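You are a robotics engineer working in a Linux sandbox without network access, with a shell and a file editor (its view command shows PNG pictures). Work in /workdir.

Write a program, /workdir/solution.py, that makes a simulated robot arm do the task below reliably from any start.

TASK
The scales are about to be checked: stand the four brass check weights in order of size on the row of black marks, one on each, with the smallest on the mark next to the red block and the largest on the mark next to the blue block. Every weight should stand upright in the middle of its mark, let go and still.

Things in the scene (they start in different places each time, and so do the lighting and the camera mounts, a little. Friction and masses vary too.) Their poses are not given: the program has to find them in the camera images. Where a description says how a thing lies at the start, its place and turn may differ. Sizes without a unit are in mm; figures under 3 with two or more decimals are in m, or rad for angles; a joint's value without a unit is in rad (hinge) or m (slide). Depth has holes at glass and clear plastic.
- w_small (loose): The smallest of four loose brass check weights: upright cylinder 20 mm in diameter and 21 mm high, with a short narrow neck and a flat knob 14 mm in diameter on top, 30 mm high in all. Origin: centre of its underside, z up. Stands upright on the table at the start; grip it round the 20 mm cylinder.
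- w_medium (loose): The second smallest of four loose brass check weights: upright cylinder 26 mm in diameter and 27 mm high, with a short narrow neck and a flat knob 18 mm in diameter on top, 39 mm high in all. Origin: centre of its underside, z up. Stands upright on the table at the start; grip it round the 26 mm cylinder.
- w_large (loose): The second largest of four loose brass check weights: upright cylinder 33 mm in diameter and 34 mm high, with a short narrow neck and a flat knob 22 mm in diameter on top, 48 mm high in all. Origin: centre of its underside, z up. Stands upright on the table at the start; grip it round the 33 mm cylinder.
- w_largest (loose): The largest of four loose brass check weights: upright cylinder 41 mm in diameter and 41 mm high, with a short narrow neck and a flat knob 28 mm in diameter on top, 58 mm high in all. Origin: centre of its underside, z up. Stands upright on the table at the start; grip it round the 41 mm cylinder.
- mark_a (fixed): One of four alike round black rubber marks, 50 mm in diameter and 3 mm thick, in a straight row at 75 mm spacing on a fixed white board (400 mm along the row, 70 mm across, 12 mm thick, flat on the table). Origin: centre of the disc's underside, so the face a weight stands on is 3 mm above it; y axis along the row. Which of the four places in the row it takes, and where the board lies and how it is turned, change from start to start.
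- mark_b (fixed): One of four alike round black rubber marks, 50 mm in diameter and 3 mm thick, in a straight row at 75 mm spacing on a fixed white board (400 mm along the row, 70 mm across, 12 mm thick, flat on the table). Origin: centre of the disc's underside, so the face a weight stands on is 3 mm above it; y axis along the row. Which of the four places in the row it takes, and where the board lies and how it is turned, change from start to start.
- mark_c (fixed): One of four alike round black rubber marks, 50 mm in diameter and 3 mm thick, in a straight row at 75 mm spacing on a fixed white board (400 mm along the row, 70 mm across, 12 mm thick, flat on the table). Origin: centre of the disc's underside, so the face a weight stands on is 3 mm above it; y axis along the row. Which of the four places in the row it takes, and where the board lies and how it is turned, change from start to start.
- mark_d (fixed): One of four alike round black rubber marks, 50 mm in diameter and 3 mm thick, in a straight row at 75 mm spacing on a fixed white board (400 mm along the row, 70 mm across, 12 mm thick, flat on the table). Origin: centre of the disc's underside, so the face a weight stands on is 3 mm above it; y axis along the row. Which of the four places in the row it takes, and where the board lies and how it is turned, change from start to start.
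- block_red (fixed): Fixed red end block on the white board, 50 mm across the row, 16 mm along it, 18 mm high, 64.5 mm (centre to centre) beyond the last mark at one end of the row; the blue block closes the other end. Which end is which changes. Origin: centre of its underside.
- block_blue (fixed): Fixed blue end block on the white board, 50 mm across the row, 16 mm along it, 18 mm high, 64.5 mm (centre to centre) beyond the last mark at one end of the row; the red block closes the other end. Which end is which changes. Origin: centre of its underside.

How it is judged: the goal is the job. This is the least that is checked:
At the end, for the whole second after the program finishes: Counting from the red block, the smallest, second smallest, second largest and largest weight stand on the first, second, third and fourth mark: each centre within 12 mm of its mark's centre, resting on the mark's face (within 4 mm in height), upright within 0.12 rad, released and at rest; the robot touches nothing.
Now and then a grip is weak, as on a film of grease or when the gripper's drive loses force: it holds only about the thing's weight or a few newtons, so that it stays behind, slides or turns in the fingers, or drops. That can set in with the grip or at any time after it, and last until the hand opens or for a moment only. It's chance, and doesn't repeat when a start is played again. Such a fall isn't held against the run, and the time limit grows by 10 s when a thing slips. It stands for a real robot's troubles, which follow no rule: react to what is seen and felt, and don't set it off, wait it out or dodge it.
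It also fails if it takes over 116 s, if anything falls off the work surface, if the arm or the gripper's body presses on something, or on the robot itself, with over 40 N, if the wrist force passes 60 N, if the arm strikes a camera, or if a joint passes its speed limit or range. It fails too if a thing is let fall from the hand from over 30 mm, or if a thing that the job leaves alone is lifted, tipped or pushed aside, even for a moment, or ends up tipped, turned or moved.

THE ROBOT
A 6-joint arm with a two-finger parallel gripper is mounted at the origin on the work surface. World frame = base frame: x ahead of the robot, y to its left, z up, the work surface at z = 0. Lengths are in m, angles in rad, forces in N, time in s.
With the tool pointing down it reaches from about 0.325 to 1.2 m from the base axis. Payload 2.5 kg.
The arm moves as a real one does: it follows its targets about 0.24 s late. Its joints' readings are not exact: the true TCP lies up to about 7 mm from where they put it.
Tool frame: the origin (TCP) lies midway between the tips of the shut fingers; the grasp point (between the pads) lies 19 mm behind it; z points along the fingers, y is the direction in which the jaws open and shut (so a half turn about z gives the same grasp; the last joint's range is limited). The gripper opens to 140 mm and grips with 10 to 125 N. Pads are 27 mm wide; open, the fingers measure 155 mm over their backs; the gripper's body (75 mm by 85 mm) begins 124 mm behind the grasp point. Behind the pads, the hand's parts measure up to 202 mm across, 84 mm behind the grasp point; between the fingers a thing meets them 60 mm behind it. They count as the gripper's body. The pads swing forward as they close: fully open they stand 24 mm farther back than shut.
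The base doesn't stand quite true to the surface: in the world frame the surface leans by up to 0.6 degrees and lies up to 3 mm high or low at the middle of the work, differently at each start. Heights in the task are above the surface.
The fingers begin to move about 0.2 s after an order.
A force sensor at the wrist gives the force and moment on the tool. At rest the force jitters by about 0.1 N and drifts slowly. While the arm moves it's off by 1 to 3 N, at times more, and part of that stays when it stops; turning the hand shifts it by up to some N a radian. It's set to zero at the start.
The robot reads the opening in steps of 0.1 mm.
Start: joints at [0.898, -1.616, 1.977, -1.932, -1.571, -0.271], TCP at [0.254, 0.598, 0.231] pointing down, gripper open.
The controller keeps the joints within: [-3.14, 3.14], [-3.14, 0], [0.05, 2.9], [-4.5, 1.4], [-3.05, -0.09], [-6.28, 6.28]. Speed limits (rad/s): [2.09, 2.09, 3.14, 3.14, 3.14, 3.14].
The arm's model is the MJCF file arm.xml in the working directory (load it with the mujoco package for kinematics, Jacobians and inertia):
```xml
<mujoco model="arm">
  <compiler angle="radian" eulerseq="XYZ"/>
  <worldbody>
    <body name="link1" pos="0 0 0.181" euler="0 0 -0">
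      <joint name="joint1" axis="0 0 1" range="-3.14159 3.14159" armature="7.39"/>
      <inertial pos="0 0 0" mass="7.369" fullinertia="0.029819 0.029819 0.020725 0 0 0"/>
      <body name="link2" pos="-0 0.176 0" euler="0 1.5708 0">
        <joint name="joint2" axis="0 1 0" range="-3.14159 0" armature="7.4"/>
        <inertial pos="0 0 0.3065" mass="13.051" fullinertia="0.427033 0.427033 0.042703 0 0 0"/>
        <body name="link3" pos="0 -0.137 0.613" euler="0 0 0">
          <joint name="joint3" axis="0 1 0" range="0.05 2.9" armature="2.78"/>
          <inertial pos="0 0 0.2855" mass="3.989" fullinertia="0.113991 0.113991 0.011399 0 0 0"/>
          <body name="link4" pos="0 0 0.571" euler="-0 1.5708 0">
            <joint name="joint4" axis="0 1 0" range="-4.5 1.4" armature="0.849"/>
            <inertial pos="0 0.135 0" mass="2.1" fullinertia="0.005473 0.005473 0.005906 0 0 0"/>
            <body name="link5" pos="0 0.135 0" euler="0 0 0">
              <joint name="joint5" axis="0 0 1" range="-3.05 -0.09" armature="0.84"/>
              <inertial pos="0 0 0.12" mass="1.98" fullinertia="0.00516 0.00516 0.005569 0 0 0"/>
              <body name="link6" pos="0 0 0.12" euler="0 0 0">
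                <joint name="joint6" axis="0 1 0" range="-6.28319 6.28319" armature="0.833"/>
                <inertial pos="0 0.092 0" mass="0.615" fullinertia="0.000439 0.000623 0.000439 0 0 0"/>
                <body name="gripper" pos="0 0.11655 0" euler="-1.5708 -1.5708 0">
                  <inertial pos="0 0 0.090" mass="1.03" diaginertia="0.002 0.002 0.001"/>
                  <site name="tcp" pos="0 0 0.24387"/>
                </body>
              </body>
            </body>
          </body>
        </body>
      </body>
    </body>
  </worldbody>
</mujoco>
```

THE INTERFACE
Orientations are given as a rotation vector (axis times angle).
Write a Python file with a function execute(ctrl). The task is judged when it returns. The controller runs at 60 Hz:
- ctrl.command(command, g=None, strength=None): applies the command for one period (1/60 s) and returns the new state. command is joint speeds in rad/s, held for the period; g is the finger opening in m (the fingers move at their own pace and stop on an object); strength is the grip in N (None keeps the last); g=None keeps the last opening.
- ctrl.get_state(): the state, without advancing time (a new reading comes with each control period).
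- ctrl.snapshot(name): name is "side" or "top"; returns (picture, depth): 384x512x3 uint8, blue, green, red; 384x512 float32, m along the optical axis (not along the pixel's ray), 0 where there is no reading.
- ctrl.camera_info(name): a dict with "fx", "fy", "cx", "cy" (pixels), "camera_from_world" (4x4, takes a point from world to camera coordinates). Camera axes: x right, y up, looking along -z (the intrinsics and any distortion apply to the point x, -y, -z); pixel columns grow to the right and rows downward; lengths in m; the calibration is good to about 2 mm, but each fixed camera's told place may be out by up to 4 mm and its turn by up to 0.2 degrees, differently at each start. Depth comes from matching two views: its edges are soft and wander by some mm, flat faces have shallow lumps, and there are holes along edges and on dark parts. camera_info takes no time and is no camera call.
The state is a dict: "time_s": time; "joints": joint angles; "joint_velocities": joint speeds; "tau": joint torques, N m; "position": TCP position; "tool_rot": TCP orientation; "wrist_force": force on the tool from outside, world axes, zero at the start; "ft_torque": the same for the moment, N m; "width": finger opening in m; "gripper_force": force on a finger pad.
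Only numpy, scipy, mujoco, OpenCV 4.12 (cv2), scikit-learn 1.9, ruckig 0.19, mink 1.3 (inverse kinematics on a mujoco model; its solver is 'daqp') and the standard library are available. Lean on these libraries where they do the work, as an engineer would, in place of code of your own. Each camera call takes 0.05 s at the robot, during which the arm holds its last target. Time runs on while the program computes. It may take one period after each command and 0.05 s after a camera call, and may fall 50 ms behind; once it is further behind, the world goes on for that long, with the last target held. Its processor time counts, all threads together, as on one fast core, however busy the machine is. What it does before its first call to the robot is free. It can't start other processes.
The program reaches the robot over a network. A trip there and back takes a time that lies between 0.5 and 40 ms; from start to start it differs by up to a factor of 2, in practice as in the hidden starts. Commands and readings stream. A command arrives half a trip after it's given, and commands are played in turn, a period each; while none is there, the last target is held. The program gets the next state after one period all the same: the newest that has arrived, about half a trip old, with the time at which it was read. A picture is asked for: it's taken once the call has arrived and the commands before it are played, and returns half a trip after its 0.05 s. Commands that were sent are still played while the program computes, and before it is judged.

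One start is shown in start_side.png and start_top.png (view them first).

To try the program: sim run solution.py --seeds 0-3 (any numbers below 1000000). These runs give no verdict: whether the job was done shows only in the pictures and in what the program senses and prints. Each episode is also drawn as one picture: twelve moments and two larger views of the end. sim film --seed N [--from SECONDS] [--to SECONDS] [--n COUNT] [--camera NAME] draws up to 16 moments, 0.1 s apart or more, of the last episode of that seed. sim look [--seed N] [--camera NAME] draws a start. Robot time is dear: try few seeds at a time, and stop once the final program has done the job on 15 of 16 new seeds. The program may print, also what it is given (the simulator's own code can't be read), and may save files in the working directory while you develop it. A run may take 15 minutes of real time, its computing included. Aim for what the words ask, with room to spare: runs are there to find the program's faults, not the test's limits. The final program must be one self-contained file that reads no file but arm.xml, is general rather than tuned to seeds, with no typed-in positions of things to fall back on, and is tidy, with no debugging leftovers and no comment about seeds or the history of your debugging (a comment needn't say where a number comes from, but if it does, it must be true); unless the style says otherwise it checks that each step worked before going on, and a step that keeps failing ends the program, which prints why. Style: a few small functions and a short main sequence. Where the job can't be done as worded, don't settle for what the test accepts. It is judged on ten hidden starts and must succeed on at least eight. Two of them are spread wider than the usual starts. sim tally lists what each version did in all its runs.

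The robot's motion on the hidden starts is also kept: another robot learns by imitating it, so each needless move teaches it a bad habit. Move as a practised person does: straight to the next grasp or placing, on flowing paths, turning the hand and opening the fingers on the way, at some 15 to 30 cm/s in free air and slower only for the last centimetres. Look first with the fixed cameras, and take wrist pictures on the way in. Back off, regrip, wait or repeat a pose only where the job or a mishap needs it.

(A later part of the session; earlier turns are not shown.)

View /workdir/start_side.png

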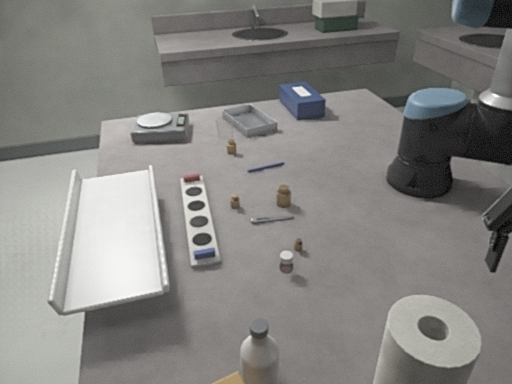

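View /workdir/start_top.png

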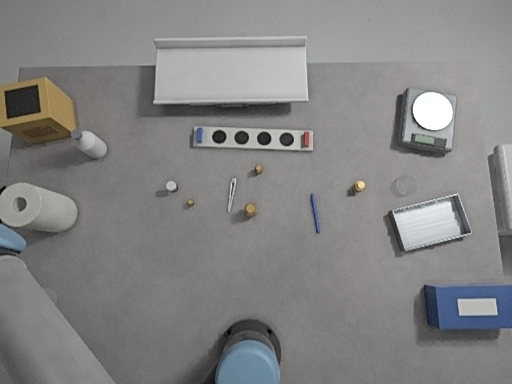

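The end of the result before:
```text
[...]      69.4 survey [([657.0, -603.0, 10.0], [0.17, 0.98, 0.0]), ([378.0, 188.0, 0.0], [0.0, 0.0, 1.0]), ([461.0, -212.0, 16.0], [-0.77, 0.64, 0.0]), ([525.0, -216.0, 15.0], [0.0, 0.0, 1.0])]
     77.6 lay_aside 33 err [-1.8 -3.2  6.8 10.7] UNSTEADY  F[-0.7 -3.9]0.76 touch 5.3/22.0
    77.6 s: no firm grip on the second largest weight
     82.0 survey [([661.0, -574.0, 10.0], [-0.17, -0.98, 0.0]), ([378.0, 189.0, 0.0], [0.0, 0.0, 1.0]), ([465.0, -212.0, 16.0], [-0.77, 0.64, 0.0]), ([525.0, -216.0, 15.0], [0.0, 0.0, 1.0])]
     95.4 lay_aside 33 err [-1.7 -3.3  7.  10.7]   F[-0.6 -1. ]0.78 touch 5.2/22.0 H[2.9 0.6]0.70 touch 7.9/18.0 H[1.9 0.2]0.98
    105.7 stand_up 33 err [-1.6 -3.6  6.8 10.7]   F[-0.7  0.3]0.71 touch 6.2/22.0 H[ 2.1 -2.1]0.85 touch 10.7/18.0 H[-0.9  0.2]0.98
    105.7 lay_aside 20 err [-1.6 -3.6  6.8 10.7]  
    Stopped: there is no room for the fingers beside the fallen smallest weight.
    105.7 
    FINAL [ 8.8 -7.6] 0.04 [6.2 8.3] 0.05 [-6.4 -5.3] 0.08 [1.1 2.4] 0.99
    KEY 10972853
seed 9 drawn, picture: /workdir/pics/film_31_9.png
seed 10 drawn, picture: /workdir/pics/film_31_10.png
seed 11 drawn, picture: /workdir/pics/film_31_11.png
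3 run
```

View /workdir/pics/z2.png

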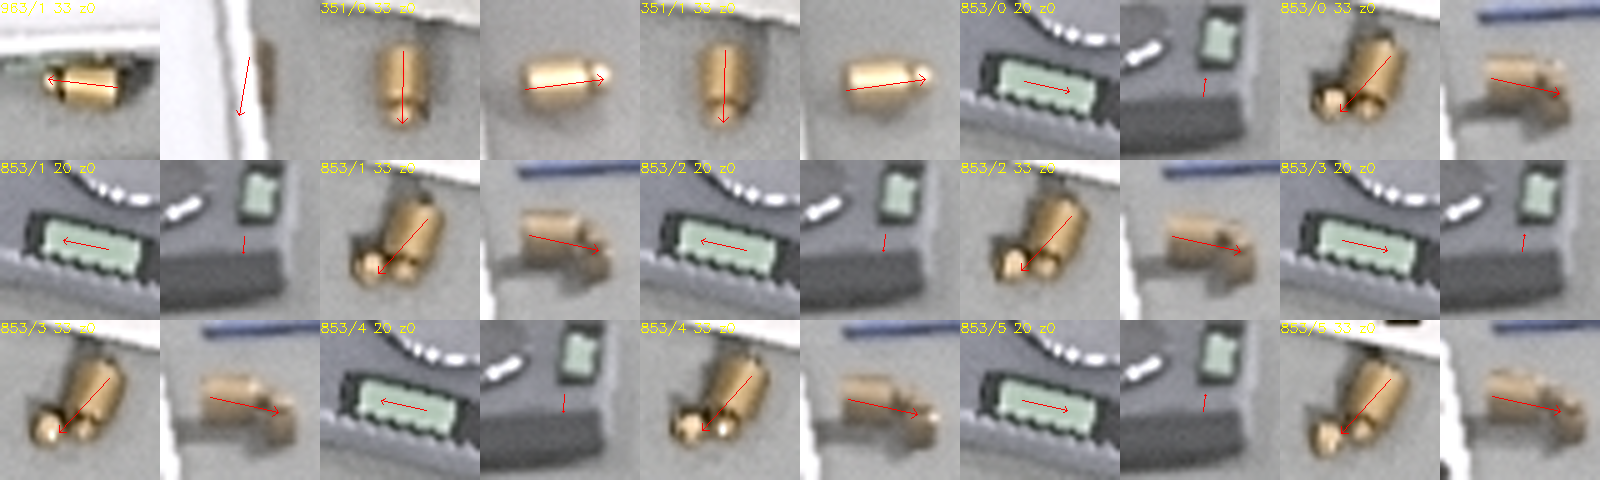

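```bash
cd /workdir; python -c "
import pickle,numpy as np
np.set_printoptions(suppress=True,precision=2,linewidth=200)
for k,a,b,st in (('10932963',6.2,7.2,4),('11195351',26.7,27.8,4),('10972853',0,0,3),('11195351',0,0,3),('10932963',0,0,3)):
  A=np.array(pickle.load(open(f'data/L{k}.pkl','rb'))['st']); A[:,1:7]*=1e3; A[:,10]*=1e3
  if not a: t=A[np.linalg.norm(A[:,7:10],axis=1).argmax(),0]; a,b=t-.45,t+.2
  print(k);print(A[(A[:,0]>a)&(A[:,0]<b)][::st])"
```

```text
10932963
[[   6.22  340.8  -375.1    12.3   340.86 -375.22   12.43   -0.03    0.16   -0.26   48.92    0.  ]
 [   6.28  340.8  -375.1    12.3   340.85 -375.21   12.34    0.74   -0.45    0.77   42.01    1.95]
 [   6.35  340.8  -375.1    12.3   340.97 -375.4    12.49   -0.44    2.12    6.46   40.18   15.29]
 [   6.42  340.8  -375.1    12.42  340.97 -375.41   12.49   -0.72    2.4     7.03   40.18   15.3 ]
 [   6.48  340.8  -375.1    13.84  340.97 -375.41   12.48   -0.52    2.45    7.35   40.18   15.32]
 [   6.55  340.8  -375.1    18.28  340.96 -375.41   12.52   -0.08    1.42    4.47   40.18   15.4 ]
 [   6.62  340.82 -375.07   26.91  340.83 -375.13   12.69    0.01    0.16   -5.51   40.18   16.06]
 [   6.68  341.36 -374.29   39.16  340.66 -374.77   13.96   -0.31    0.41   -6.12   40.18   16.06]
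 [   6.75  343.37 -371.34   53.34  340.61 -374.6    17.5     0.17   -0.09   -6.82   40.18   16.07]
 [   6.82  347.69 -365.     67.74  340.79 -374.4    23.88    0.59    0.31   -5.62   40.18   16.07]
 [   6.88  354.48 -355.05   80.63  341.52 -373.6    33.03   -0.61   -0.88   -5.99   40.18   16.08]
 [   6.95  363.29 -342.14   90.3   343.44 -371.37   44.31   -1.47   -1.06   -1.32   40.07   15.84]
 [   7.02  373.17 -327.65   95.73  347.04 -366.93   56.68   -1.05   -0.7    -1.21   38.99   15.6 ]
 [   7.08  381.85 -314.93   96.49  352.49 -359.7    68.63   -0.17   -2.21   -1.31   37.04    0.  ]
 [   7.15  385.67 -309.35   96.49  359.6  -349.81   78.75    0.53   -2.31    0.27   37.04    0.  ]]
11195351
[[ 26.72 539.25 -77.25  -1.09 539.3  -77.26  -1.25   0.9    0.48  -0.12  57.02   0.  ]
 [ 26.78 539.25 -77.25  -1.09 539.3  -77.26  -1.15   0.72   0.56  -0.19  56.27   0.  ]
 [ 26.85 539.25 -77.25  -1.09 539.28 -77.26  -1.12   0.62   0.61  -0.36  49.68   0.  ]
 [ 26.92 539.25 -77.25  -1.09 539.3  -77.32  -1.06   1.08   0.81  -0.15  42.66   0.  ]
 [ 26.98 539.25 -77.25  -1.09 539.29 -77.26  -1.06   0.48   0.23   0.19  35.64   0.3 ]
 [ 27.05 539.25 -77.25  -1.09 539.37 -77.29  -0.98  -0.31   1.04   2.64  32.08  15.82]
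 [ 27.12 539.25 -77.25  -1.06 539.37 -77.29  -0.97   0.03   0.89   2.11  32.08  15.77]
 [ 27.18 539.25 -77.25  -0.12 539.36 -77.28  -0.98   0.07   0.92   2.05  32.08  15.76]
 [ 27.25 539.25 -77.25   3.43 539.36 -77.28  -0.96   0.82   0.68   0.32  32.08  15.67]
 [ 27.32 539.25 -77.25  11.05 539.21 -77.22  -0.79   1.14   0.57  -1.93  32.08  15.71]
 [ 27.38 539.2  -77.27  22.62 539.07 -77.17   0.28   0.45   0.22  -2.75  32.08  15.71]
 [ 27.45 538.88 -77.43  36.58 538.96 -77.13   3.28   0.59   1.05  -2.45  31.97  15.72]
 [ 27.52 538.02 -77.86  51.19 538.92 -77.14   8.99   0.53   0.69  -1.94  31.86  15.72]
 [ 27.58 536.46 -78.62  64.72 538.97 -77.26  17.57   0.02   0.44   4.01  30.56  15.31]
 [ 27.65 534.47 -79.6   70.53 539.04 -77.59  28.6   -0.14   0.93  -0.51  29.05   0.  ]
 [ 27.72 533.46 -80.1   70.53 538.5  -78.02  40.71  -0.25   0.23   0.34  29.05   0.  ]
 [ 27.78 533.05 -80.3   70.53 537.71 -78.69  51.87   0.49   0.94   2.35  29.05   0.  ]]
10972853
[[  88.1   452.15 -200.91    2.47  452.15 -200.91    4.63    0.55    0.41    0.33   57.02    0.  ]
 [  88.15  452.15 -200.91    2.07  452.15 -200.91    4.19    0.42    0.51    0.22   57.02    0.  ]
 [  88.2   452.15 -200.91    1.67  452.14 -200.92    3.76    0.71    0.11    0.21   57.02    0.  ]
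 [  88.25  452.15 -200.91    1.27  452.16 -200.92    3.36    0.61    0.32    0.23   57.02    0.  ]
 [  88.3   452.15 -200.91    0.87  452.16 -200.92    2.95    0.25    0.53    0.33   57.02    0.  ]
 [  88.35  452.15 -200.91    0.47  452.16 -200.92    2.54    0.48    0.57   -0.16   57.02    0.  ]
 [  88.4   452.15 -200.91    0.07  452.15 -200.91    2.14    0.67    0.44    0.13   57.02    0.  ]
 [  88.45  452.15 -200.91    2.29  452.19 -201.03    1.83   -6.5     5.53   19.41   57.02    9.78]
 [  88.5   452.15 -200.91    2.4   452.2  -201.16    1.67  -14.59   12.95   40.12   57.02   19.91]
 [  88.55  452.15 -200.91    3.07  452.22 -201.27    1.63  -18.04   17.02   49.4    57.02   24.63]
 [  88.6   452.15 -200.91    4.16  452.22 -201.18    1.76  -11.88   11.45   31.34   57.02   15.57]
 [  88.65  452.15 -200.91    5.04  452.18 -201.01    1.9    -4.7     5.24   12.29   57.02    5.89]
 [  88.7   452.15 -200.91    5.29  452.16 -200.91    2.17    0.77    0.26    0.08   57.02    0.  ]]
11195351
[[ 37.62 539.68 -71.47  -3.8  539.71 -71.47  -1.7    0.81   0.48  -0.1   57.02   0.  ]
 [ 37.67 539.68 -71.47  -4.2  539.71 -71.47  -2.09   1.39   0.31  -0.33  57.02   0.  ]
 [ 37.73 539.68 -71.47  -4.6  539.73 -71.47  -2.49   0.81   0.54  -0.41  57.02   0.  ]
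 [ 37.77 539.68 -71.47  -5.   539.71 -71.47  -2.89   0.67   0.99  -0.08  57.02   0.  ]
 [ 37.83 539.68 -71.47  -5.4  539.71 -71.47  -3.3    0.42   0.65   0.01  57.02   0.  ]
 [ 37.88 539.68 -71.47  -5.8  539.7  -71.47  -3.7    0.72   0.41   0.12  57.02   0.  ]
 [ 37.92 539.68 -71.47  -6.2  539.71 -71.47  -4.09   1.05   0.65  -0.3   57.02   0.  ]
 [ 37.98 539.68 -71.47  -3.96 539.76 -71.54  -4.42  -4.61   2.21  12.25  57.02   6.18]
 [ 38.02 539.68 -71.47  -3.85 539.85 -71.71  -4.57 -12.83   5.12  28.97  57.02  14.52]
 [ 38.08 539.68 -71.47  -3.18 539.92 -71.82  -4.61 -17.03   6.86  36.25  57.02  18.15]
 [ 38.12 539.68 -71.47  -2.09 539.86 -71.7   -4.5  -10.54   5.07  22.45  57.02  11.15]
 [ 38.17 539.68 -71.47  -1.21 539.75 -71.56  -4.36  -3.6    2.36   6.87  57.02   3.45]
 [ 38.23 539.68 -71.47  -0.96 539.7  -71.46  -4.08   1.     0.75  -0.34  57.02   0.  ]]
10932963
[[ 22.06 674.38 111.56  27.97 674.07 111.57  29.96  -0.11  -0.1   -4.32  40.18  16.1 ]
 [ 22.11 674.38 111.56  27.57 674.09 111.56  29.45   0.11   0.11  -4.57  40.18  16.1 ]
 [ 22.16 674.38 111.56  27.17 674.09 111.56  28.97   0.04   0.12  -4.31  40.18  16.1 ]
 [ 22.21 674.38 111.56  26.77 674.09 111.56  28.52  -0.45  -0.02  -4.2   40.18  16.1 ]
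 [ 22.26 674.38 111.56  26.37 674.1  111.56  28.1   -0.32   0.46  -4.78  40.18  16.1 ]
 [ 22.31 674.38 111.56  25.97 674.1  111.56  27.67  -0.35   0.25  -4.47  40.18  16.1 ]
 [ 22.36 674.38 111.56  25.57 674.09 111.56  27.26   0.     0.    -4.3   40.18  16.1 ]
 [ 22.41 674.38 111.56  27.43 674.18 111.53  26.99  -7.12   0.2    9.14  40.18  17.12]
 [ 22.46 674.38 111.56  27.43 674.25 111.52  26.87 -12.82  -0.19  19.41  40.18  17.96]
 [ 22.51 674.38 111.56  27.43 674.28 111.51  26.81 -16.08  -0.11  24.12  40.18  18.39]
 [ 22.56 674.38 111.56  27.43 674.26 111.52  26.91 -11.97  -0.07  16.03  40.18  17.64]
 [ 22.61 674.38 111.56  27.43 674.22 111.54  26.99  -8.5   -0.16   9.89  40.18  17.15]
 [ 22.66 674.38 111.56  27.43 674.24 111.55  27.02   0.09   0.03  -0.46  44.17   0.  ]]
```

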